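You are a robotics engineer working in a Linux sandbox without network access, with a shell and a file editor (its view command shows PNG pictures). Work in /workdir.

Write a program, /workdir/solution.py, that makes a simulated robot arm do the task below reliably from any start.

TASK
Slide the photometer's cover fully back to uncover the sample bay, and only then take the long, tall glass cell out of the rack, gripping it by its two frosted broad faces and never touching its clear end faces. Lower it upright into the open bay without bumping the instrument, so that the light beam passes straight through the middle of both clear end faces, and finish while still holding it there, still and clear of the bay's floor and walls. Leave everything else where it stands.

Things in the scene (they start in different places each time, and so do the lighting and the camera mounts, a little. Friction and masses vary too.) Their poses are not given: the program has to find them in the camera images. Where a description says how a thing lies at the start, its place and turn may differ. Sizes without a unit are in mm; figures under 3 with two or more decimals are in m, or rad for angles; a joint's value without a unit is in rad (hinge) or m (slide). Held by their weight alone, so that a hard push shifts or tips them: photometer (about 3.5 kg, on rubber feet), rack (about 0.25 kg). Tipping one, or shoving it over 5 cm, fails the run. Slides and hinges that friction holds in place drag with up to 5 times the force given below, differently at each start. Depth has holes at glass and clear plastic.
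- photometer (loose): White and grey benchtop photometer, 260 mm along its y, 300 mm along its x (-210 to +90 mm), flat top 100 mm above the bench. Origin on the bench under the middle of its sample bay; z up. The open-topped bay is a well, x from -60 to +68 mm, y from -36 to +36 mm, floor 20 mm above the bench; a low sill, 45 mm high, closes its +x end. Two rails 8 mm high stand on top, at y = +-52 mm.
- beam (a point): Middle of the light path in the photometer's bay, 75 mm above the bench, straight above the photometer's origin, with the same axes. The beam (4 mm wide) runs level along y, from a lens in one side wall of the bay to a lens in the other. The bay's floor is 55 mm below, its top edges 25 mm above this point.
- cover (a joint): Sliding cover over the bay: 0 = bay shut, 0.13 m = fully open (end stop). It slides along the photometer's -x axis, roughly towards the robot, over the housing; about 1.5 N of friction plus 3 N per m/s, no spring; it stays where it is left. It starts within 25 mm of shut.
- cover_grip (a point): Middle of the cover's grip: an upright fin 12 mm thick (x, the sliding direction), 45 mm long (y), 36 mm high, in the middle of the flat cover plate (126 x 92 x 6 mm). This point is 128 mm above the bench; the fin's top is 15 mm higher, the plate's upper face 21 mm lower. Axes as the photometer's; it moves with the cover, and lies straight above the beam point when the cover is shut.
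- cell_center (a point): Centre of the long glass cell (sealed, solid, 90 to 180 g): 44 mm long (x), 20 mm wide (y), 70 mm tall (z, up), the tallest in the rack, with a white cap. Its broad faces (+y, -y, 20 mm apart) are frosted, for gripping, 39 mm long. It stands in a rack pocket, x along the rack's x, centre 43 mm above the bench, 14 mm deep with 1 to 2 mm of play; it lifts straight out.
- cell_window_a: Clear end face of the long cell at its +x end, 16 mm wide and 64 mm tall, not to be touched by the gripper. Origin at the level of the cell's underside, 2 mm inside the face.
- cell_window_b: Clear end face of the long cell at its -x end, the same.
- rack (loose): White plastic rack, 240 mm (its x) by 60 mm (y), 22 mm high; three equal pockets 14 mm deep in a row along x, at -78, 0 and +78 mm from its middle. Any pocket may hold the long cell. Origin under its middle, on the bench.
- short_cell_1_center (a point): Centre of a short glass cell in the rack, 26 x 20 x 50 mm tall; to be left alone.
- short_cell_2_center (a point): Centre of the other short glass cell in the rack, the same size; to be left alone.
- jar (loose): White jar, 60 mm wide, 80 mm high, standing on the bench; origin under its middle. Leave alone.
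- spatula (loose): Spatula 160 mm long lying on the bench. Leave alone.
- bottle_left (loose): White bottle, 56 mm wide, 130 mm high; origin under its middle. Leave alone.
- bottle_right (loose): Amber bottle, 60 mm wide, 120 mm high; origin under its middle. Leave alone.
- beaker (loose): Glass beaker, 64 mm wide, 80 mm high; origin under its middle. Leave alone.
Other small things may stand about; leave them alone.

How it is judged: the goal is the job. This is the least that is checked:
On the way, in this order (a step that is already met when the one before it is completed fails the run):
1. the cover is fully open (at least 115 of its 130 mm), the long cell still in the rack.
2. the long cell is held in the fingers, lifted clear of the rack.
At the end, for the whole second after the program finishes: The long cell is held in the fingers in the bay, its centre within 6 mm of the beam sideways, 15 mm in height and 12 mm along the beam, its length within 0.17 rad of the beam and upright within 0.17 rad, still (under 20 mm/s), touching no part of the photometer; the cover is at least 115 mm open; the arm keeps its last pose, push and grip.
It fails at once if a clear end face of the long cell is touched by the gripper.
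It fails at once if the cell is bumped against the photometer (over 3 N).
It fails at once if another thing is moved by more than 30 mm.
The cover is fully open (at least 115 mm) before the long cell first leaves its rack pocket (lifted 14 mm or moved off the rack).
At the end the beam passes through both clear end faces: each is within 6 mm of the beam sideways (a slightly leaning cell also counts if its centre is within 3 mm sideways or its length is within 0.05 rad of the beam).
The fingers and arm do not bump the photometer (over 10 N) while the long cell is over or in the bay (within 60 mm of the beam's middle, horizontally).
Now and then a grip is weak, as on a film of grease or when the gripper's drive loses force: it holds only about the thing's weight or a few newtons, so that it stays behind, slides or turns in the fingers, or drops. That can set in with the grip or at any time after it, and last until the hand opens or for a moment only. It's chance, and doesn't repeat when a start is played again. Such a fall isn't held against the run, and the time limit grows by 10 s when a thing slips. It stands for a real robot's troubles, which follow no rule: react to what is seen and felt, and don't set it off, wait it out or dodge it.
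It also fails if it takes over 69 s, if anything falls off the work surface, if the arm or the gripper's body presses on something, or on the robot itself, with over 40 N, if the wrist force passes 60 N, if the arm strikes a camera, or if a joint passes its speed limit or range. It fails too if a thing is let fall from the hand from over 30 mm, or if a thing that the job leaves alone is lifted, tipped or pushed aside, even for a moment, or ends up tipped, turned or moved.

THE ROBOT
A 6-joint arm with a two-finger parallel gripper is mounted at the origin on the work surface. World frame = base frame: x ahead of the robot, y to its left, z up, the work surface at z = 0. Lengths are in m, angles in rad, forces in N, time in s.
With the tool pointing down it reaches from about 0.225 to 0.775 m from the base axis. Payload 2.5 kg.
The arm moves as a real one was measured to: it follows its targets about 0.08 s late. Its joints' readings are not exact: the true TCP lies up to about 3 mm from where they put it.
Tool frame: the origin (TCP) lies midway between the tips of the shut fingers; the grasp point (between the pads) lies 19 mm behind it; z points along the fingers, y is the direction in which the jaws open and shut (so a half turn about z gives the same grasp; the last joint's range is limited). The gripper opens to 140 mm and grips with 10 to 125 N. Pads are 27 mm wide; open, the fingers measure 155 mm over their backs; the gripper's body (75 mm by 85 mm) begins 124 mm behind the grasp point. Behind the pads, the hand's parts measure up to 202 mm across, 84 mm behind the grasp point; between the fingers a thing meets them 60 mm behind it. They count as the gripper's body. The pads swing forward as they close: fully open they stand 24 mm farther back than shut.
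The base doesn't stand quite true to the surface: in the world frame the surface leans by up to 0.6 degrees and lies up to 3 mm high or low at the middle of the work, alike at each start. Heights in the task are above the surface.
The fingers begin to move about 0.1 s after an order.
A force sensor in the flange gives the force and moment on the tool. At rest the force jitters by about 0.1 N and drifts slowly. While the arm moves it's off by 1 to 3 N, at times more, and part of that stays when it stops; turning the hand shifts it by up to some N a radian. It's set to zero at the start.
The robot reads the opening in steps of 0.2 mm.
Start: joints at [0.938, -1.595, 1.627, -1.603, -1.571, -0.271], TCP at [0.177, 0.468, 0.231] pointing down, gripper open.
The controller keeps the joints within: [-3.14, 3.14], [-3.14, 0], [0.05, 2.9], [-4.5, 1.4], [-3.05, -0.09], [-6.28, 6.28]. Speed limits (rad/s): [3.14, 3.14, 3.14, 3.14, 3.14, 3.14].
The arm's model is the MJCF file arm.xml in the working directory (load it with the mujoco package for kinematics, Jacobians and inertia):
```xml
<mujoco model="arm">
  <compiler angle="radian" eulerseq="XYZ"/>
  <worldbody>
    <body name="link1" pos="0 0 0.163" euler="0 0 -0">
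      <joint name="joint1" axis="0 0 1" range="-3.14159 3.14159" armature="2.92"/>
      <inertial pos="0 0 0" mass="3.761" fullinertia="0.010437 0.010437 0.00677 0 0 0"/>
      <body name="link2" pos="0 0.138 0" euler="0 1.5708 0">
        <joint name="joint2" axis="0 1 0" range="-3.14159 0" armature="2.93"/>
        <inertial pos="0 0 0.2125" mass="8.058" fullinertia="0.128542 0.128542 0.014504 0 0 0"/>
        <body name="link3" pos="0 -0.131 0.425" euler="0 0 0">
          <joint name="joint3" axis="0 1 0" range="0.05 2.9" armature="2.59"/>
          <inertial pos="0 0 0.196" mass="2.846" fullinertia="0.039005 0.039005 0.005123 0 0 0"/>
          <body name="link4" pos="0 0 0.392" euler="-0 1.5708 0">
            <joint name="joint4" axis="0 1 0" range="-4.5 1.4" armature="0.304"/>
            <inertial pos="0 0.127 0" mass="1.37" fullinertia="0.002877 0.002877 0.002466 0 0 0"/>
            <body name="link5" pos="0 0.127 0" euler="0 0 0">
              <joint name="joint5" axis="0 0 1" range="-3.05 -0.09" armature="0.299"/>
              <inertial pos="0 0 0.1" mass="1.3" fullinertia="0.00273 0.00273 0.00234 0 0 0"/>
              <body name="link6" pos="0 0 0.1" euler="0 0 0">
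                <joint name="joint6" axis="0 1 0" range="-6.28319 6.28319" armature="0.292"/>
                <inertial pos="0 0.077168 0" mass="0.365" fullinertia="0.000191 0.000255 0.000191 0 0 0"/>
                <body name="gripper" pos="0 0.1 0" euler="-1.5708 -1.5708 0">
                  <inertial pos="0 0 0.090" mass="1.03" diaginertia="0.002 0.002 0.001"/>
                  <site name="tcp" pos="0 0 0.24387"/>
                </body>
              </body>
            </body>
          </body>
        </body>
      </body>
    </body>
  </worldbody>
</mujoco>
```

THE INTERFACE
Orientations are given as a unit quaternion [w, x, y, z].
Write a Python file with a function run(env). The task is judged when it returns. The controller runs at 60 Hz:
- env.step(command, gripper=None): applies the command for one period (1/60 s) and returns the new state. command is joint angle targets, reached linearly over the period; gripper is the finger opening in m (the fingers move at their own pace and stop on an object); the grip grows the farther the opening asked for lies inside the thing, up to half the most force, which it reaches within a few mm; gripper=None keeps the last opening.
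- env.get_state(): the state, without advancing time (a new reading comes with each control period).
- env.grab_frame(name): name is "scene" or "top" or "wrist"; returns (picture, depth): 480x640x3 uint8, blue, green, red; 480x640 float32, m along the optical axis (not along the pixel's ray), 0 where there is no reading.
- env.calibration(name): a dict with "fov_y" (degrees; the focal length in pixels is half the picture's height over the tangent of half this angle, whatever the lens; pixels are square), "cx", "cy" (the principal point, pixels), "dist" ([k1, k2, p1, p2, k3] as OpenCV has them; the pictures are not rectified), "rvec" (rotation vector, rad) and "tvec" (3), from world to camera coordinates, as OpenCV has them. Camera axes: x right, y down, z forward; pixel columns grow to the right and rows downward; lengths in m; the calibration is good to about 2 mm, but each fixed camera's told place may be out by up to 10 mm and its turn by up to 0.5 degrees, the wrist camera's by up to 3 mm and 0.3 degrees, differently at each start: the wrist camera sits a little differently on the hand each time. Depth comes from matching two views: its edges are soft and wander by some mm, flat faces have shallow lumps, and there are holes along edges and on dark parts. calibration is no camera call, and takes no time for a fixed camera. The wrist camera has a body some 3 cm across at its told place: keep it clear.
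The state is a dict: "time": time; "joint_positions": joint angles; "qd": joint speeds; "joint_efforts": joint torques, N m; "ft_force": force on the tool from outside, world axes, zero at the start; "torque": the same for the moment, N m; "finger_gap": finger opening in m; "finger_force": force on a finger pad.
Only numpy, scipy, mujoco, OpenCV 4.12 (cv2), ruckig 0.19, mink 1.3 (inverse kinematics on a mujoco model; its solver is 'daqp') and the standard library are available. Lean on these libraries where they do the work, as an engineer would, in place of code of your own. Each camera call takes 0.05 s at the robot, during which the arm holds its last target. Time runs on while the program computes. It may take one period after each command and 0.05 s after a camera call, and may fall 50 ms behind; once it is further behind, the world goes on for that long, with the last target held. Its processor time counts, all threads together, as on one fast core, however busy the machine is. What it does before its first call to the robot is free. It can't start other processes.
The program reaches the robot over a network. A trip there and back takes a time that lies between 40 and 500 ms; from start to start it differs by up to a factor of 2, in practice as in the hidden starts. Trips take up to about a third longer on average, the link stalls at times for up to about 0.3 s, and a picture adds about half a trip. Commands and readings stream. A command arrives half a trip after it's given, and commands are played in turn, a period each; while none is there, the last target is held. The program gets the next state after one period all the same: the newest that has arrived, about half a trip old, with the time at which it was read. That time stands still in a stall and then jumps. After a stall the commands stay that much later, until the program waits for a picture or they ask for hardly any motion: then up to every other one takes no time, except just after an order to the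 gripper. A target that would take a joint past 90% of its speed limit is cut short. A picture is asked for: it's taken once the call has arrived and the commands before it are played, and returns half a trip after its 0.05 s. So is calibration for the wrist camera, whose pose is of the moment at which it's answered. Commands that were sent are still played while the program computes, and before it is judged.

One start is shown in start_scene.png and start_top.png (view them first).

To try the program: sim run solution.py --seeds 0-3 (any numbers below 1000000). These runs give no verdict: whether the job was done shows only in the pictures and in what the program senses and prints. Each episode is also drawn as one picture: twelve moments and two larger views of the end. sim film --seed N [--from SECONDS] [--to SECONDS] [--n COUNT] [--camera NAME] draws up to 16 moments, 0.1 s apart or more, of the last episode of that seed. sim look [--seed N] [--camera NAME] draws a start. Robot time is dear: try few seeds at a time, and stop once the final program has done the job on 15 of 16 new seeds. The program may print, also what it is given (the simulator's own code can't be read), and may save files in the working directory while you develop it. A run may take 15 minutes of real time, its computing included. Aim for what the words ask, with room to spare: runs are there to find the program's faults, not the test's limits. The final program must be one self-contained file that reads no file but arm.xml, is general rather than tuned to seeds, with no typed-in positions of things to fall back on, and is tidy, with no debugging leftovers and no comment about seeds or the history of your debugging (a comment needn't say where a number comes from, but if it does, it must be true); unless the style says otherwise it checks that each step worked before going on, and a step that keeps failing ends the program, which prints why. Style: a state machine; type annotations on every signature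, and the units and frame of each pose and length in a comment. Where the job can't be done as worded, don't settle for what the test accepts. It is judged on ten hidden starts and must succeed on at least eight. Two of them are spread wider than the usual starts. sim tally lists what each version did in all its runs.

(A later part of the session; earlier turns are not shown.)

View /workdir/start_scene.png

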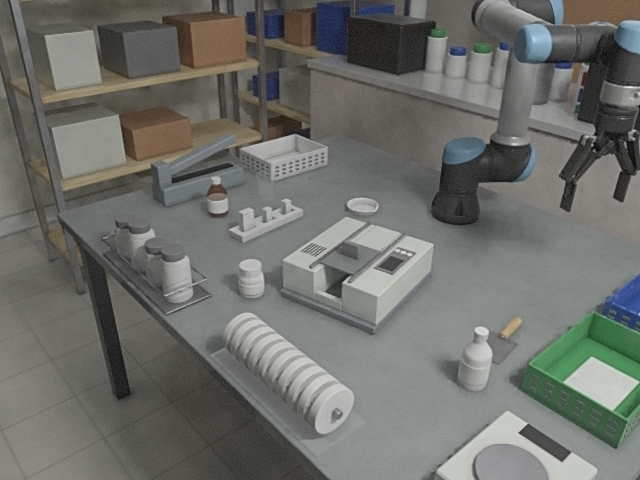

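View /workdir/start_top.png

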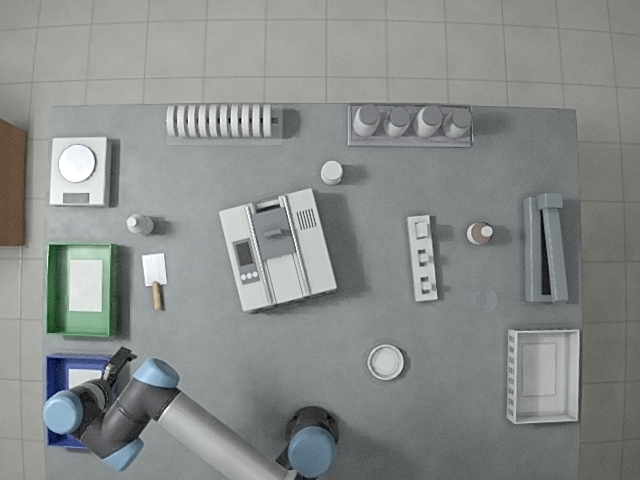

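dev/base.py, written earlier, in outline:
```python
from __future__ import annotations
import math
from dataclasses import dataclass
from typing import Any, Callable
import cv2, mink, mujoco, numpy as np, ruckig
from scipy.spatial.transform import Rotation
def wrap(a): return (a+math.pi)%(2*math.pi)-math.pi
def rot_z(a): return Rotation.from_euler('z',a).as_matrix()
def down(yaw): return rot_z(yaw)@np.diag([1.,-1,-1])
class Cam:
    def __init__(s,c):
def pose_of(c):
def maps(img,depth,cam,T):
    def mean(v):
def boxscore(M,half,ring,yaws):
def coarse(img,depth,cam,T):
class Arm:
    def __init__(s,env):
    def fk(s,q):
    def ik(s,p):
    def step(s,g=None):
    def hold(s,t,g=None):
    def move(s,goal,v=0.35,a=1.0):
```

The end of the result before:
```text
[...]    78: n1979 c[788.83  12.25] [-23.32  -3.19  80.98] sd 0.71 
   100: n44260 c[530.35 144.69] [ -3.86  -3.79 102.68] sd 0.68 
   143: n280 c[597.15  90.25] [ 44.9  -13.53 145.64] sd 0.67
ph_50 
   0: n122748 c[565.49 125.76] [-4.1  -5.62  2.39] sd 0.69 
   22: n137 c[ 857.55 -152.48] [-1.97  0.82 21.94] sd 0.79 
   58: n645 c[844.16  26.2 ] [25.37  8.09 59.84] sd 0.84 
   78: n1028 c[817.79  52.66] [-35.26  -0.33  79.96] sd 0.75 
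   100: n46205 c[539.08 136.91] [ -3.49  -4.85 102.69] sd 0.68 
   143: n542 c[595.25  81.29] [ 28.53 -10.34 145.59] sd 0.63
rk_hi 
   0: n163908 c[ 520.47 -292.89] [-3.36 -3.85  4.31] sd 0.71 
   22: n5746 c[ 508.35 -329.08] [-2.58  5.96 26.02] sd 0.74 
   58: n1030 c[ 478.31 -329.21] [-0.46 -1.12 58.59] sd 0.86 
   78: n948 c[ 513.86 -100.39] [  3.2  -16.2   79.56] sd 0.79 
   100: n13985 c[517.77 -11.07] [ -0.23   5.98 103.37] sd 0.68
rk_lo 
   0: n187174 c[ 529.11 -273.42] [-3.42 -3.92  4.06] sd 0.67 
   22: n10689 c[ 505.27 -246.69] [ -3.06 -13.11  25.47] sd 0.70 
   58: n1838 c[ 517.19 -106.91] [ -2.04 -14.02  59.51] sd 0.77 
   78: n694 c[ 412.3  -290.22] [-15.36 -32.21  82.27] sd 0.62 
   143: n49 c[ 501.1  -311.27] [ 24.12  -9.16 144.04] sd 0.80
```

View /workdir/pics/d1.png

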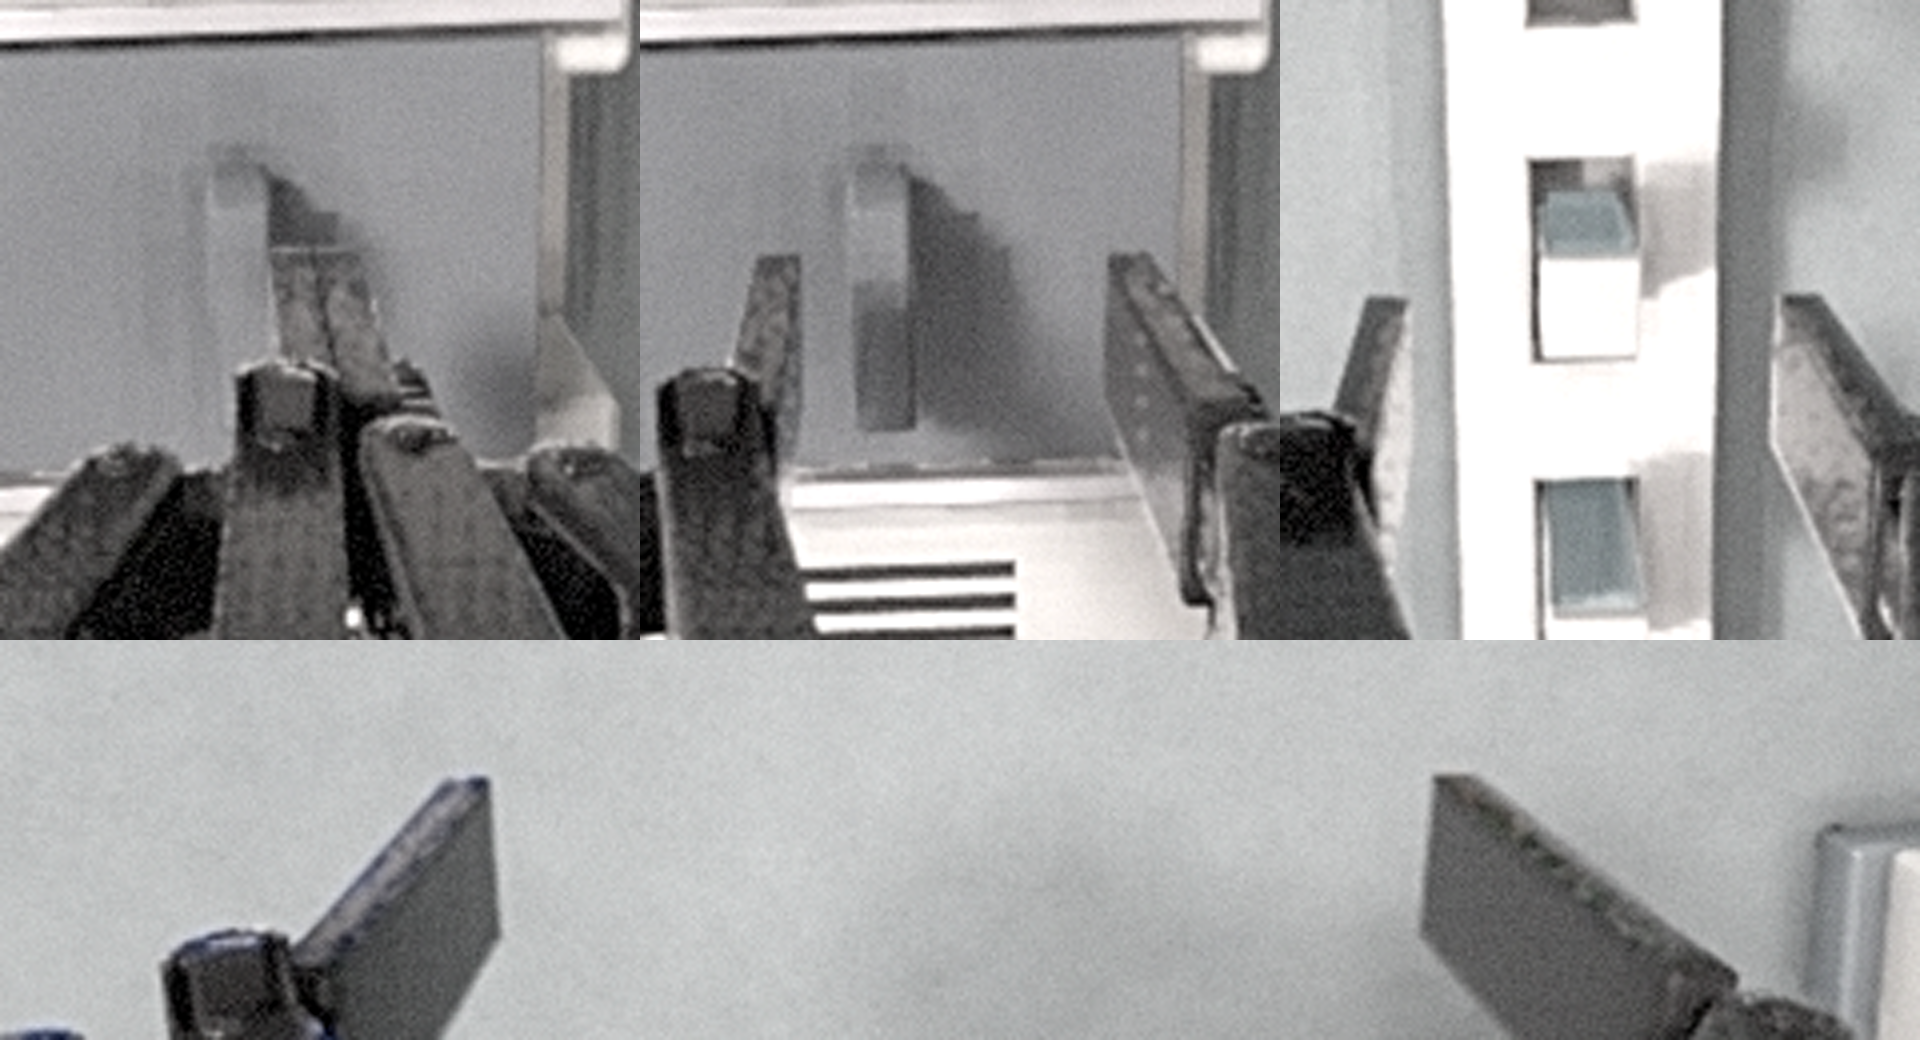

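```bash
cd /workdir; cat > dev/t4.py <<'E'
import sys;sys.path.insert(0,'dev')
from base import *
import glob,pickle,time
np.set_printoptions(precision=2,suppress=True)
class E:
    def get_state(s):return {'joint_positions':np.array([0.938, -1.595, 1.627, -1.603, -1.571, -0.271])}
arm=Arm(E())
rows=[]
for fn in sorted(glob.glob('data/start_*')):
    o=pickle.load(open(fn,'rb'));(im,d),c=o['wrist'];cam=Cam(c);X=np.linalg.inv(arm.fk(o['s']['joint_positions']))@pose_of(c)
    P=((cam.rays*d[...,None])@X[:3,:3].T+X[:3,3])[d>0]*1e3
    P=P[(P[:,2]>-100)&(P[:,2]<0)&(abs(P[:,1])<95)]
    out=[]
    for sg in(-1,1):
        Q=P[(P[:,1]*sg>55)&(P[:,1]*sg<85)&(P[:,2]>-70)&(P[:,2]<-35)]
        I=Q[abs(Q[:,0])<7];out+=[np.median(I[:,1]),len(I),*np.percentile(Q[:,0],[3,90,97])]
        I=P[(P[:,1]*sg>55)&(abs(P[:,0])<9)&(P[:,2]>-70)];out+=[np.percentile(I[:,2],97)]
    print(np.array(out),(out[0]+out[6])/2)
    v=np.zeros((400,1200,3),np.uint8)
    v[np.clip(((P[:,2]+100)*4).astype(int),0,399),((P[:,1]+100)*4).astype(int)]=255
    for sg,col in((1,(0,255,0)),(-1,(0,128,255))):
        Q=P[P[:,1]*sg>0];v[np.clip(((Q[:,2]+100)*4).astype(int),0,399),np.clip((Q[:,0]*4+1000+sg*90).astype(int),0,1199)]=col
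    rows.append(v)
cv2.imwrite('pics/a.png',np.vstack(rows[:3]))
E
python dev/t4.py
```

View /workdir/pics/a.png

```text
[-68.76 557.   -15.03  10.77  11.3  -19.6   70.85 800.   -15.22  10.43
  10.96 -22.47] 1.043185924626819
[-69.22 521.   -14.06  12.49  12.83 -18.16  70.67 826.   -14.08  12.64
  13.22 -25.12] 0.7269825121287425
[-71.08 526.   -15.01  11.16  11.56 -19.51  68.47 796.   -14.04  11.5
  12.37 -21.76] -1.304436406430547
[-68.35 492.   -15.6   10.47  10.98 -22.21  71.45 836.   -14.72  10.98
  11.57 -22.67] 1.5529972399172252
[-68.75 589.   -13.51  13.39  13.83 -20.2   69.88 794.   -11.96  13.86
  14.33 -24.44] 0.5681575648926938
[-68.66 547.   -10.42  14.48  15.17 -19.1   71.55 826.   -11.47  14.44
  14.92 -22.1 ] 1.4447563795013991
[-68.05 545.   -14.59  12.21  12.63 -21.    71.05 821.   -13.89  12.19
  13.02 -25.62] 1.4990205695135401
[-69.89 557.   -13.23  11.87  12.44 -17.5   70.2  801.   -13.27  12.28
  12.84 -25.02] 0.15243482678702236
```

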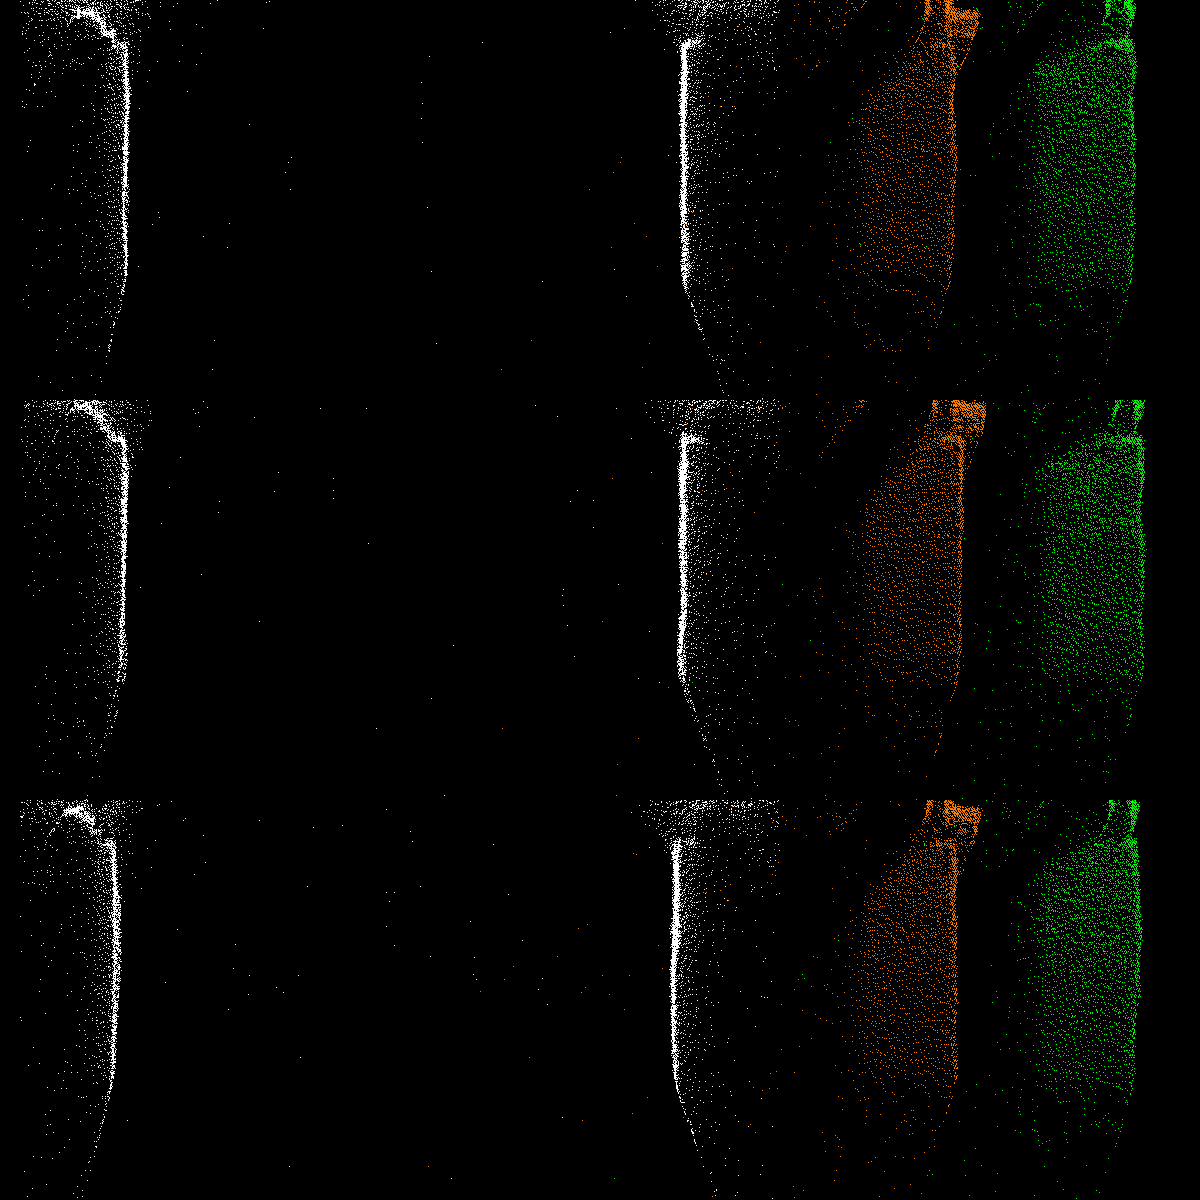

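```bash
cd /workdir; cat > solution.py <<'E'
"""Open a photometer's cover and hold the long glass cell in its beam.

Units are m, rad, s and N throughout. A pose is a 4x4 matrix, in the world
frame unless its comment names another. The other frames are:
  tool        origin at the TCP, z along the fingers, y across the jaws
  photometer  origin on the bench under the beam, z up, the beam along y
  rack        origin on the bench under its middle, x along the pockets
  cell        origin at the long cell's centre, x along its length, z up
"""
from __future__ import annotations

import math
from dataclasses import dataclass
from enum import Enum, auto
from typing import Any, Callable

import cv2
import mink
import mujoco
import numpy as np
import ruckig
from scipy.optimize import least_squares
from scipy.spatial.transform import Rotation

Array = np.ndarray

PERIOD = 1 / 60  # s, one control step

# Photometer: m, photometer frame.
HOUSING_MIDDLE_X = -0.060
HOUSING_HALF = (0.150, 0.130)
HOUSING_TOP = 0.100
BEAM_HEIGHT = 0.075
FIN_TOP = 0.143
FIN_HALF_THICKNESS = 0.006
COVER_TRAVEL = 0.130

# Rack: m, rack frame.
RACK_HALF = (0.120, 0.030)
RACK_TOP = 0.022
POCKETS_X = (-0.078, 0.0, 0.078)
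CELL_CENTRE_HEIGHT = 0.043

# Long cell: m, cell frame.
CELL_HALF = (0.022, 0.010, 0.035)

# Hand: m, tool frame.
PAD_HALF_WIDTH = 0.0135
PAD_THICKNESS = 0.0075
GAP_OPEN = 0.140
GAP_APPROACH = 0.044
GAP_SQUEEZE = 0.010

# Plan: m, heights above the bench.
VIEW_HEIGHT = 0.170  # TCP, looking at the photometer or the whole rack
PUSH_HEIGHT = 0.118  # TCP, pushing the cover's fin
GRASP_HEIGHT = 0.035  # TCP, gripping the cell in the rack
CARRY_HEIGHT = 0.195  # the cell's centre on its way to the bay

# Bench map from the top camera: m, world frame.
MAP_CORNER = np.array([0.10, -0.70])
MAP_STEP = 0.005
MAP_SHAPE = (170, 280)  # cells along x and y


class StepFailed(Exception):
    """A step did not do what it should; the message says what was sensed."""


# ---------------------------------------------------------------- geometry

def pose(x: float = 0.0, y: float = 0.0, z: float = 0.0, yaw: float = 0.0) -> Array:
    """Upright pose at (x, y, z) m, turned by yaw rad about z."""
    result = np.eye(4)
    result[:3, :3] = Rotation.from_euler("z", yaw).as_matrix()
    result[:3, 3] = x, y, z
    return result


def hand_pose(x: float, y: float, z: float, yaw: float) -> Array:
    """Tool pose pointing down at (x, y, z) m, its x axis turned by yaw rad."""
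    return pose(x, y, z, yaw) @ np.diag([1.0, -1.0, -1.0, 1.0])


def yaw_of(frame: Array) -> float:
    """Heading of a pose's x axis, rad."""
    return math.atan2(frame[1, 0], frame[0, 0])


def at_height(frame: Array, z: float) -> Array:
    """The same pose moved to height z (m, world)."""
    result = frame.copy()
    result[2, 3] = z
    return result


def transform(frame: Array, points: Array) -> Array:
    """Points (m) given in `frame`, expressed in the frame's parent."""
    return points @ frame[:3, :3].T + frame[:3, 3]


def fit_plane(points: Array, level: float, bands: tuple[float, ...]) -> Array:
    """Plane z = a x + b y + c (m) through the points near `level`, in narrowing bands (m)."""
    design = np.c_[points[:, :2], np.ones(len(points))]
    plane = np.array([0.0, 0.0, level])
    for band in bands:
        near = np.abs(design @ plane - points[:, 2]) < band
        if near.sum() < 30:
            raise StepFailed("no flat face where one was expected")
        plane = np.linalg.lstsq(design[near], points[near, 2], rcond=None)[0]
    return plane


def above(points: Array, plane: Array) -> Array:
    """Height (m) of points over a plane given in the same frame."""
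    return points[..., 2] - points[..., :2] @ plane[:2] - plane[2]


# -------------------------------------------------------------- perception

class Camera:
    """Pixel rays and told pose of one camera."""

    def __init__(self, calibration: dict[str, Any]) -> None:
        focal = 240 / math.tan(math.radians(calibration["fov_y"]) / 2)  # pixels
        matrix = np.array([[focal, 0, calibration["cx"]], [0, focal, calibration["cy"]], [0, 0, 1]])
        pixels = np.stack(np.meshgrid(np.arange(640.0), np.arange(480.0)), -1).reshape(-1, 1, 2)
        flat = cv2.undistortPoints(pixels, matrix, np.asarray(calibration["dist"], float))
        self.rays = np.dstack([flat.reshape(480, 640, 2), np.ones((480, 640))])  # camera frame
        world_in_camera = np.eye(4)
        world_in_camera[:3, :3] = Rotation.from_rotvec(calibration["rvec"]).as_matrix()
        world_in_camera[:3, 3] = calibration["tvec"]
        self.told_pose = np.linalg.inv(world_in_camera)


@dataclass
class View:
    """One depth picture and where it was taken from."""

    rays: Array  # per pixel, camera frame, z = 1
    depth: Array  # m along the optical axis, 0 in holes
    eye: Array  # camera pose

    def points(self, frame: Array) -> Array:
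        """Each pixel's point (m) in the frame whose pose is `frame`; NaN in holes."""
        depth = np.where(self.depth > 0, self.depth, np.nan)
        return transform(np.linalg.inv(frame) @ self.eye, self.rays * depth[..., None])

    def on_plane(self, pixels: Array, frame: Array, plane: Array) -> Array:
        """Where the masked pixels' rays meet a plane; plane and points (m) in `frame`."""
        eye = np.linalg.inv(frame) @ self.eye
        rays = self.rays[pixels] @ eye[:3, :3].T
        reach = -above(eye[:3, 3], plane) / (rays[:, 2] - rays[:, :2] @ plane[:2])
        return eye[:3, 3] + rays * reach[:, None]


def square(side: int) -> Array:
    """Morphology kernel, side in pixels."""
    return np.ones((side, side), np.uint8)


def largest_patch(mask: Array, least: int, name: str) -> Array:
    """The mask's largest connected patch, pinholes filled; it needs `least` pixels."""
    solid = cv2.morphologyEx(mask.astype(np.uint8), cv2.MORPH_CLOSE, square(3))
    solid = cv2.morphologyEx(solid, cv2.MORPH_OPEN, square(3))
    count, labels, stats, _ = cv2.connectedComponentsWithStats(solid)
    if count < 2 or stats[1:, cv2.CC_STAT_AREA].max() < least:
        raise StepFailed(f"{name} is not in sight")
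    return labels == 1 + np.argmax(stats[1:, cv2.CC_STAT_AREA])


def mount_error(points: Array) -> Array:
    """Shift (m, tool frame) of the wrist camera's points, from the fully open pads among them."""
    x, y, z = points.reshape(-1, 3).T
    inner, front = [], []
    for side in (-1, 1):
        pad = (np.abs(side * y - GAP_OPEN / 2) < 0.015) & (z > -0.070) & (z < -0.035)
        face = pad & (np.abs(x) < 0.007)
        if face.sum() < 100:
            raise StepFailed("the finger pads are not in sight")
        inner.append(np.median(y[face]))
        front.append(np.percentile(x[pad], 97))
    return np.array([np.mean(front) - PAD_HALF_WIDTH, np.mean(inner), 0.0])


def bench_maps(view: View, picture: Array) -> tuple[Array, Array, Array]:
    """Maps of height over the bench (m) and of whiteness, and the bench's plane (world)."""
    points = view.points(np.eye(4))
    index = np.rint((points[..., :2] - MAP_CORNER) / MAP_STEP)
    inside = np.all((index >= 0) & (index < MAP_SHAPE), axis=-1) & (points[..., 2] > -0.05)
    points = points[inside]
    cells = np.ravel_multi_index(index[inside].astype(int).T, MAP_SHAPE)
    bench = fit_plane(points[::7], float(np.median(points[:, 2])), (0.02, 0.01, 0.007))

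    def spread(values: Array) -> Array:
        sums = np.bincount(cells, values, MAP_SHAPE[0] * MAP_SHAPE[1])
        return cv2.GaussianBlur(sums.reshape(MAP_SHAPE).astype(np.float32), (0, 0), 0.7)

    weight = spread(np.ones(len(points))) + 1e-6
    return spread(above(points, bench)) / weight, spread(picture.min(axis=2)[inside]) / weight, bench


def find_box(evidence: Array, half: tuple[float, float], bench: Array, name: str) -> Array:
    """Pose of the box (half sizes, m) that stands out most in a bench map; x faces ahead."""
    side = int(math.hypot(*MAP_SHAPE))
    inner = tuple(2 * round(h / MAP_STEP) + 1 for h in half[::-1])
    outer = (inner[0] + 8, inner[1] + 8)
    share = inner[0] * inner[1] / (outer[0] * outer[1])
    best, found = 0.0, np.eye(4)
    for degrees in range(-90, 90, 3):
        turn = cv2.getRotationMatrix2D((MAP_SHAPE[1] / 2, MAP_SHAPE[0] / 2), -degrees, 1.0)
        turn[:, 2] += (side - MAP_SHAPE[1]) / 2, (side - MAP_SHAPE[0]) / 2
        turned = cv2.warpAffine(evidence, turn, (side, side))
        contrast = (cv2.blur(turned, inner) - cv2.blur(turned, outer)) / (1 - share)
        _, score, _, where = cv2.minMaxLoc(contrast)
        if score > best:
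            x, y = MAP_CORNER + MAP_STEP * (cv2.invertAffineTransform(turn) @ [*where, 1])[::-1]
            best, found = score, pose(x, y, bench @ [x, y, 1], math.radians(degrees))
    if best < 0.35:
        raise StepFailed(f"the {name} is not in the top camera's picture")
    return found


def fit_box(view: View, guess: Array, half: tuple[float, float], top: float, name: str) -> Array:
    """Pose of a box's base from its top face's outline; half sizes and top in m."""
    points = view.points(guess)
    beyond = np.max(np.abs(points[..., :2]) - half, axis=-1)
    face = points[(beyond < 0) & (np.abs(points[..., 2] - top) < 0.014)][::3]
    if len(face) < 300:
        raise StepFailed(f"the {name}'s top is not in sight")
    plane = fit_plane(face, float(np.median(face[:, 2])), (0.004, 0.002, 0.0015))
    height = above(points, plane)
    patch = largest_patch((height > -0.008) & (height < 0.012) & (beyond < 0.04), 1500, name)

    # Only where the face ends over something lower is the patch's border the box's edge.
    lower = cv2.dilate((height < -0.015).astype(np.uint8), square(9)) > 0
    hidden = cv2.dilate((height > 0.015).astype(np.uint8), square(13)) > 0
    border = patch & (cv2.erode(patch.astype(np.uint8), square(3)) == 0)
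    outline = view.on_plane(border & lower & ~hidden, guess, plane)

    def overhang(fit: Array) -> Array:
        local = transform(np.linalg.inv(pose(fit[0], fit[1], 0.0, fit[2])), outline)
        return np.abs(local[:, :2]) - half - fit[3]

    fit = np.zeros(4)  # x, y (m), yaw (rad) in the guess's frame, and the edges' blur (m)
    for scale in (0.008, 0.001):
        fit = least_squares(lambda f: overhang(f).max(axis=1), fit, loss="cauchy", f_scale=scale).x
    on_edges = (np.abs(overhang(fit)) < 0.002).sum(axis=0)
    print(name, 'fit', np.round(fit * 1e3, 1), on_edges, len(outline)) #DBG
    if on_edges.min() < 25 or abs(fit[3]) > 0.004:
        raise StepFailed(f"the {name}'s outline does not match its size")
    return guess @ pose(fit[0], fit[1], plane @ [fit[0], fit[1], 1] - top, fit[2])


def fit_photometer(view: View, guess: Array) -> Array:
    """The photometer's pose from a wrist view over it."""
    middle = fit_box(view, guess @ pose(HOUSING_MIDDLE_X), HOUSING_HALF, HOUSING_TOP, "photometer")
    return middle @ pose(-HOUSING_MIDDLE_X)


def cover_opening(view: View, photometer: Array) -> float:
    """How far the cover is open (m), from the top of its fin."""
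    points = view.points(photometer)
    x, y, z = np.moveaxis(points, -1, 0)
    fin = (np.abs(z - FIN_TOP) < 0.005) & (np.abs(y) < 0.03) & (x > -0.16) & (x < 0.03)
    fin = largest_patch(fin, 100, "the cover's fin")
    return -float(view.on_plane(fin, photometer, np.array([0, 0, FIN_TOP]))[:, 0].mean())


def find_cell_in_rack(view: View, rack: Array) -> Array:
    """Pose of the long cell, the only one whose cap stands so high in the rack."""
    cap_height = CELL_CENTRE_HEIGHT + CELL_HALF[2]
    x, y, z = np.moveaxis(view.points(rack), -1, 0)
    cap = (np.abs(z - cap_height) < 0.006) & (np.abs(x) < RACK_HALF[0]) & (np.abs(y) < 0.02)
    cap = view.on_plane(largest_patch(cap, 150, "the long cell"), rack, np.array([0, 0, cap_height]))
    middle = np.percentile(cap[:, :2], [3, 97], axis=0).mean(axis=0)
    print('cap', np.round(middle * 1e3, 1), np.ptp(cap, axis=0)) #DBG
    if min(math.hypot(middle[0] - pocket, middle[1]) for pocket in POCKETS_X) > 0.008:
        raise StepFailed("the long cell does not stand in a pocket")
    return rack @ pose(*middle, CELL_CENTRE_HEIGHT)


# ------------------------------------------------------------------- robot

class Robot:
    """Straight-line motion, the gripper and the wrist camera."""

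    def __init__(self, env: Any) -> None:
        self.env = env
        self.kinematics = mink.Configuration(mujoco.MjModel.from_xml_path("arm.xml"))
        self.task = mink.FrameTask("tcp", "site", position_cost=1.0, orientation_cost=1.0)
        self.state = env.get_state()
        self.joints = np.array(self.state["joint_positions"])  # rad, last target
        self.kinematics.update(self.joints)
        self.tool = self.kinematic_pose()  # last target
        self.camera = Camera(env.calibration("wrist"))
        self.mount = np.linalg.inv(self.tool) @ self.camera.told_pose  # camera pose, tool frame

    def kinematic_pose(self) -> Array:
        """Tool pose of the kinematic model."""
        return self.kinematics.get_transform_frame_to_world("tcp", "site").as_matrix()

    def step(self, gap: float | None = None) -> None:
        """Send the present target for one period, and a finger opening (m) if given."""
        self.state = self.env.step(self.joints, gap)

    def aim(self, tool: Array) -> None:
        """Make a tool pose close to the last one the present target."""
        self.task.set_target(mink.SE3.from_matrix(tool))
        for _ in range(2):
            change = mink.solve_ik(self.kinematics, [self.task], 1.0, "daqp", damping=1e-7)
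            self.kinematics.integrate_inplace(change, 1.0)
        if np.linalg.norm(self.kinematic_pose()[:3, 3] - tool[:3, 3]) > 0.001:
            self.kinematics.update(self.joints)
            raise StepFailed("the pose is out of the arm's reach")
        self.joints, self.tool = self.kinematics.q.copy(), tool

    def move(self, goal: Array, speed: float = 0.35, acceleration: float = 1.0,
             stop: Callable[[], bool] | None = None) -> bool:
        """Go straight to a tool pose (m/s, m/s^2); False if `stop` ended the move early."""
        start = self.tool
        shift = goal[:3, 3] - start[:3, 3]
        turn = Rotation.from_matrix(goal[:3, :3] @ start[:3, :3].T).as_rotvec()
        length = max(np.linalg.norm(shift), 0.22 * np.linalg.norm(turn), 1e-6)  # 1 rad as 0.22 m
        request = ruckig.InputParameter(1)
        request.current_position, request.target_position = [0.0], [length]
        request.max_velocity, request.max_acceleration = [speed], [acceleration]
        request.max_jerk = [8 * acceleration]
        generator, output = ruckig.Ruckig(1, PERIOD), ruckig.OutputParameter(1)
        completed, moving = True, True
        while moving:
            moving = generator.update(request, output) == ruckig.Result.Working
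            output.pass_to_input(request)
            part = output.new_position[0] / length
            tool = np.eye(4)
            tool[:3, :3] = Rotation.from_rotvec(part * turn).as_matrix() @ start[:3, :3]
            tool[:3, 3] = start[:3, 3] + part * shift
            self.aim(tool)
            self.step()
            if completed and stop is not None and stop():
                completed = False
                request.control_interface = ruckig.ControlInterface.Velocity
        return completed

    def settle(self) -> None:
        """Wait until the readings show the arm at rest on its target."""
        for _ in range(round(3.0 / PERIOD)):
            self.step()
            error = np.abs(self.state["joint_positions"] - self.joints).max()
            if error < 0.0005 and np.abs(self.state["qd"]).max() < 0.01:
                return
        raise StepFailed("the arm does not come to rest on its target")

    def wait_for(self, condition: Callable[[], bool], timeout: float) -> bool:
        """Hold still until the condition is met, for `timeout` s at most."""
        for _ in range(round(timeout / PERIOD)):
            if condition():
                return True
            self.step()
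        return False

    def set_gap(self, gap: float) -> None:
        """Bring the empty fingers to an opening (m)."""
        self.step(gap)
        if not self.wait_for(lambda: abs(self.state["finger_gap"] - gap) < 0.002, 3.5):
            raise StepFailed(f"the fingers do not reach an opening of {gap * 1e3:.0f} mm")

    def force(self, readings: int = 6) -> Array:
        """Mean force on the tool (N, world axes) over some periods at rest."""
        total = np.zeros(3)
        for _ in range(readings):
            self.step()
            total += self.state["ft_force"]
        return total / readings

    def look(self) -> View:
        """Come to rest and take a wrist picture."""
        self.settle()
        _, depth = self.env.grab_frame("wrist")
        return View(self.camera.rays, depth, self.tool @ self.mount)


# --------------------------------------------------------------------- job

class State(Enum):
    SURVEY = auto()
    INSPECT_COVER = auto()
    PUSH_COVER = auto()
    FIND_CELL = auto()
    GRIP = auto()
    LIFT = auto()
    CARRY = auto()
    LOWER = auto()
    DONE = auto()


class Job:
    def __init__(self, env: Any) -> None:
        self.env = env
        self.robot = Robot(env)

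    def survey(self) -> State:
        robot = self.robot
        error = mount_error(robot.look().points(robot.tool))
        print('mount', error) #DBG
        robot.mount = pose(*-error) @ robot.mount
        camera = Camera(self.env.calibration("top"))
        picture, depth = self.env.grab_frame("top")
        height, white, bench = bench_maps(View(camera.rays, depth, camera.told_pose), picture)
        tall = ((height > 0.06) & (height < 0.15)).astype(np.float32)
        self.photometer = find_box(tall, HOUSING_HALF, bench, "photometer") @ pose(-HOUSING_MIDDLE_X)
        whiter = np.clip((white / np.median(white[np.abs(height) < 0.005]) - 1) / 0.4, 0, 1)
        low_and_white = (np.clip(height / RACK_TOP, 0, 1) + whiter) / 2 * (height < 0.085)
        self.rack = find_box(low_and_white.astype(np.float32), RACK_HALF, bench, "rack")
        return State.INSPECT_COVER

    def over_cover(self, x: float, z: float) -> Array:
        return self.photometer @ hand_pose(x, 0.0, z, math.pi / 2)

    def inspect_cover(self) -> State:
        robot = self.robot
        robot.move(self.over_cover(-0.03, VIEW_HEIGHT))
        view = robot.look()
        self.photometer = fit_photometer(view, self.photometer)
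        self.opening = cover_opening(view, self.photometer)
        print('opening', self.opening) #DBG
        return State.PUSH_COVER

    def push_cover(self) -> State:
        robot = self.robot
        contact = FIN_HALF_THICKNESS + PAD_THICKNESS
        start = contact - self.opening + 0.008
        robot.step(0.0)
        robot.move(self.over_cover(start, VIEW_HEIGHT))
        robot.set_gap(0.0)
        robot.move(self.over_cover(start, PUSH_HEIGHT), 0.12)
        robot.move(self.over_cover(contact - COVER_TRAVEL + 0.005, PUSH_HEIGHT), 0.06, 0.3)
        robot.settle()
        f0 = robot.force() @ self.photometer[:3, 0]
        for k in range(1, 10):
            robot.move(self.over_cover(contact - COVER_TRAVEL + 0.005 - 0.001 * k, PUSH_HEIGHT), 0.02)
            robot.settle()
            f = robot.force() @ self.photometer[:3, 0]
            print(k, f0, f) #DBG
            if f - f0 > 6:
                break
        robot.move(robot.tool @ pose(y=0.008), 0.1)
        robot.move(at_height(robot.tool, VIEW_HEIGHT))
        robot.step(GAP_OPEN)
        robot.move(self.over_cover(-0.10, VIEW_HEIGHT))
        robot.set_gap(GAP_OPEN)
        view = robot.look()
        self.photometer = fit_photometer(view, self.photometer)
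        print('opening', cover_opening(view, self.photometer)) #DBG
        return State.FIND_CELL

    def find_cell(self) -> State:
        robot = self.robot
        if self.rack[:3, 0] @ self.photometer[:3, 1] < 0:
            self.rack = self.rack @ pose(yaw=math.pi)
        robot.move(self.rack @ hand_pose(-0.03, 0, VIEW_HEIGHT, 0))
        view = robot.look()
        self.rack = fit_box(view, self.rack, RACK_HALF, RACK_TOP, "rack")
        self.cell = find_cell_in_rack(view, self.rack)
        return State.GRIP

    def grip(self) -> State:
        robot = self.robot
        grasp = hand_pose(0, 0, GRASP_HEIGHT - CELL_CENTRE_HEIGHT, 0)
        robot.step(GAP_APPROACH)
        robot.move(pose(z=0.075) @ self.cell @ grasp)
        robot.set_gap(GAP_APPROACH)
        self.cell = find_cell_in_rack(robot.look(), self.rack)
        robot.move(pose(z=0.06) @ self.cell @ grasp)
        robot.move(self.cell @ grasp, 0.1)
        robot.look()
        robot.step(GAP_SQUEEZE)
        robot.wait_for(lambda: robot.state["finger_force"] > 30, 2.0)
        robot.force(12)
        robot.look()
        self.held = np.linalg.inv(grasp)
        return State.LIFT

    def lift(self) -> State:
        robot = self.robot
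        robot.move(pose(z=0.025) @ robot.tool, 0.08, 0.4)
        robot.look()
        return State.CARRY

    def in_bay(self, z: float) -> Array:
        return self.photometer @ pose(z=z, yaw=math.pi / 2) @ np.linalg.inv(self.held)

    def carry(self) -> State:
        robot = self.robot
        hover = self.in_bay(CARRY_HEIGHT)
        robot.move(at_height(robot.tool, hover[2, 3]))
        robot.move(hover)
        self.photometer = fit_photometer(robot.look(), self.photometer)
        return State.LOWER

    def lower(self) -> State:
        robot = self.robot
        robot.move(self.in_bay(CARRY_HEIGHT - 0.03))
        robot.move(self.in_bay(BEAM_HEIGHT), 0.1, 0.4)
        robot.look()
        return State.DONE


def run(env: Any) -> None:
    cv2.setNumThreads(1)
    job = Job(env)
    state = State.SURVEY
    while state is not State.DONE:
        print(f"{job.robot.state['time']:5.1f} s  {state.name}")
        state = getattr(job, state.name.lower())()
E
cat > dev/tail.py <<'E'

# ---- dev recorder
import pickle, time as _t, traceback
_run = run
class _Rec:
    def __init__(s, env): s.e=env; s.log=[]; s.frames=[]; s.cal={}; s.q=None
    def step(s,q,g=None):
        st=s.e.step(q,g); s.q=np.array(q); s.log.append((s.q,g,st)); return st
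    def get_state(s): return s.e.get_state()
    def calibration(s,n): s.cal[n]=s.e.calibration(n); return s.cal[n]
    def grab_frame(s,n):
        f=s.e.grab_frame(n); s.frames.append((n,f,s.q,len(s.log))); return f
def run(env):
    r=_Rec(env)
    try: _run(r)
    except Exception: traceback.print_exc(file=__import__('sys').stdout)
    fn='data/r_%d.pkl'%(_t.time_ns()//1000%10**11); print(fn)
    pickle.dump(dict(log=r.log,frames=r.frames,cal=r.cal),open(fn,'wb'))
E
cat > dev/go.sh <<'E'
cd /workdir; cat solution.py dev/tail.py > dev/rec.py; sim run dev/rec.py --seeds $1
E
cat > dev/t5.py <<'E'
import sys;sys.path.insert(0,'.')
from solution import *
import glob,pickle,time
np.set_printoptions(precision=3,suppress=True)
class E:
    def __init__(s,o):s.o=o
    def get_state(s):return s.o['s']
    def step(s,*a):return s.o['s']
    def calibration(s,n):return s.o[n][1]
    def grab_frame(s,n):return s.o[n][0]
for fn in sorted(glob.glob('data/start_*')):
    j=Job(E(pickle.load(open(fn,'rb'))));t=time.time();j.survey();print(j.photometer[:3,3],yaw_of(j.photometer),j.rack[:3,3],yaw_of(j.rack),time.time()-t)
r=j.robot
def fk(q): r.kinematics.update(q);return r.kinematic_pose()
for fn in sorted(glob.glob('data/p1_*')):
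    o=pickle.load(open(fn,'rb'));X=np.linalg.inv(fk(o['q0']))@r.camera.told_pose
    for name,(im,d),q,s in o['views'][1:]:
        v=View(r.camera.rays,d,fk(q)@X);t=time.time()
        try:
          if name[0]=='p':
            p=fit_photometer(v,pose(*o['ph'][1:3],0,o['ph'][3])@pose(.06));print(name,p[:3,3]*1e3,yaw_of(p),cover_opening(v,p),time.time()-t)
          else:
            p=fit_box(v,pose(*o['rk'][1:3],0,o['rk'][3]),RACK_HALF,RACK_TOP,'rack');print(name,p[:3,3]*1e3,yaw_of(p),find_cell_in_rack(v,p)[:3,3]*1e3,time.time()-t)
        except StepFailed as e:print(e)
E
OMP_NUM_THREADS=1 python dev/t5.py
```

```text
mount [-0.002  0.001  0.   ]
[0.597 0.258 0.007] -0.26179938779914946 [ 0.422 -0.335  0.008] -0.41887902047863906 1.7776532173156738
mount [-0.     0.001  0.   ]
[ 0.633  0.093 -0.002] 0.05235987755982989 [ 0.455 -0.268  0.002] -0.5759586531581288 1.2452406883239746
mount [-0.002 -0.001  0.   ]
[ 0.671  0.161 -0.006] 0.26179938779914946 [ 0.397 -0.165 -0.005] 0.15707963267948966 0.3402271270751953
mount [-0.002  0.002  0.   ]
[ 0.604  0.09  -0.002] -0.26179938779914946 [ 0.492 -0.291 -0.001] -0.05235987755982989 0.38629674911499023
mount [0.001 0.001 0.   ]
[ 0.594  0.305 -0.008] -0.26179938779914946 [ 0.396 -0.15  -0.006] -0.1047197551196598 0.24472522735595703
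mount [0.002 0.001 0.   ]
[ 0.611  0.315 -0.008] -0.1047197551196598 [ 0.553 -0.291 -0.007] 0.05235987755982989 0.33999085426330566
mount [-0.001  0.001  0.   ]
[ 0.489  0.207 -0.005] -0.1047197551196598 [ 0.474 -0.173 -0.002] -0.1047197551196598 0.31919240951538086
mount [-0.001  0.     0.   ]
[0.646 0.11  0.002] -0.15707963267948966 [ 0.499 -0.124  0.003] 0.26179938779914946 0.2440814971923828
photometer fit [ -7.1 -23.6  14.1  -4.1] [167 506] 986
the photometer's outline does not match its size
photometer fit [  1.6 -13.2  15.3 -13.3] [461 400] 1168
the photometer's outline does not match its size
photometer fit [  1.8 -12.8  17.3 -13.5] [418 390] 1002
the photometer's outline does not match its size
photometer fit [  1.7 -12.9  18.3 -13.6] [438 401] 1004
the photometer's outline does not match its size
rack fit [  7.4 -17.    3.9  -1.2] [108 436] 587
cap [1.2 0.8] [0.038 0.019 0.   ]
rk_hi [ 405.011 -175.643    2.323] 0.16094503955717795 [ 406.044 -174.694   45.323] 0.08111310005187988
rack fit [  8.4 -16.8   6.5  -0.9] [153 494] 675
cap [1.1 0.8] [0.039 0.02  0.   ]
rk_lo [ 405.921 -175.278    2.501] 0.1636037337848208 [ 406.862 -174.338   45.501] 0.06444215774536133
photometer fit [ -7.4  -2.6  29.3 -13.4] [356 301] 987
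the photometer's outline does not match its size
photometer fit [ -7.4  -1.7  31.5 -13.3] [473 406] 1223
the photometer's outline does not match its size
photometer fit [ -7.2  -1.4  33.5 -13.7] [434 405] 1097
the photometer's outline does not match its size
photometer fit [ -7.1  -1.5  33.2 -13.5] [449 409] 1084
the photometer's outline does not match its size
rack fit [-9.6 -4.7 17.5 -1.4] [ 70 446] 570
cap [-75.2   0.3] [0.038 0.018 0.   ]
rk_hi [ 485.178 -294.183    4.348] -0.0348918906446122 [ 410.064 -291.298   47.348] 0.08440208435058594
rack fit [-9.4 -4.8 20.4 -0.9] [ 99 562] 683
cap [-74.9   0.4] [0.038 0.019 0.   ]
rk_lo [ 485.387 -294.264    4.176] -0.03193730107095056 [ 410.536 -291.48    47.176] 0.07950592041015625
```

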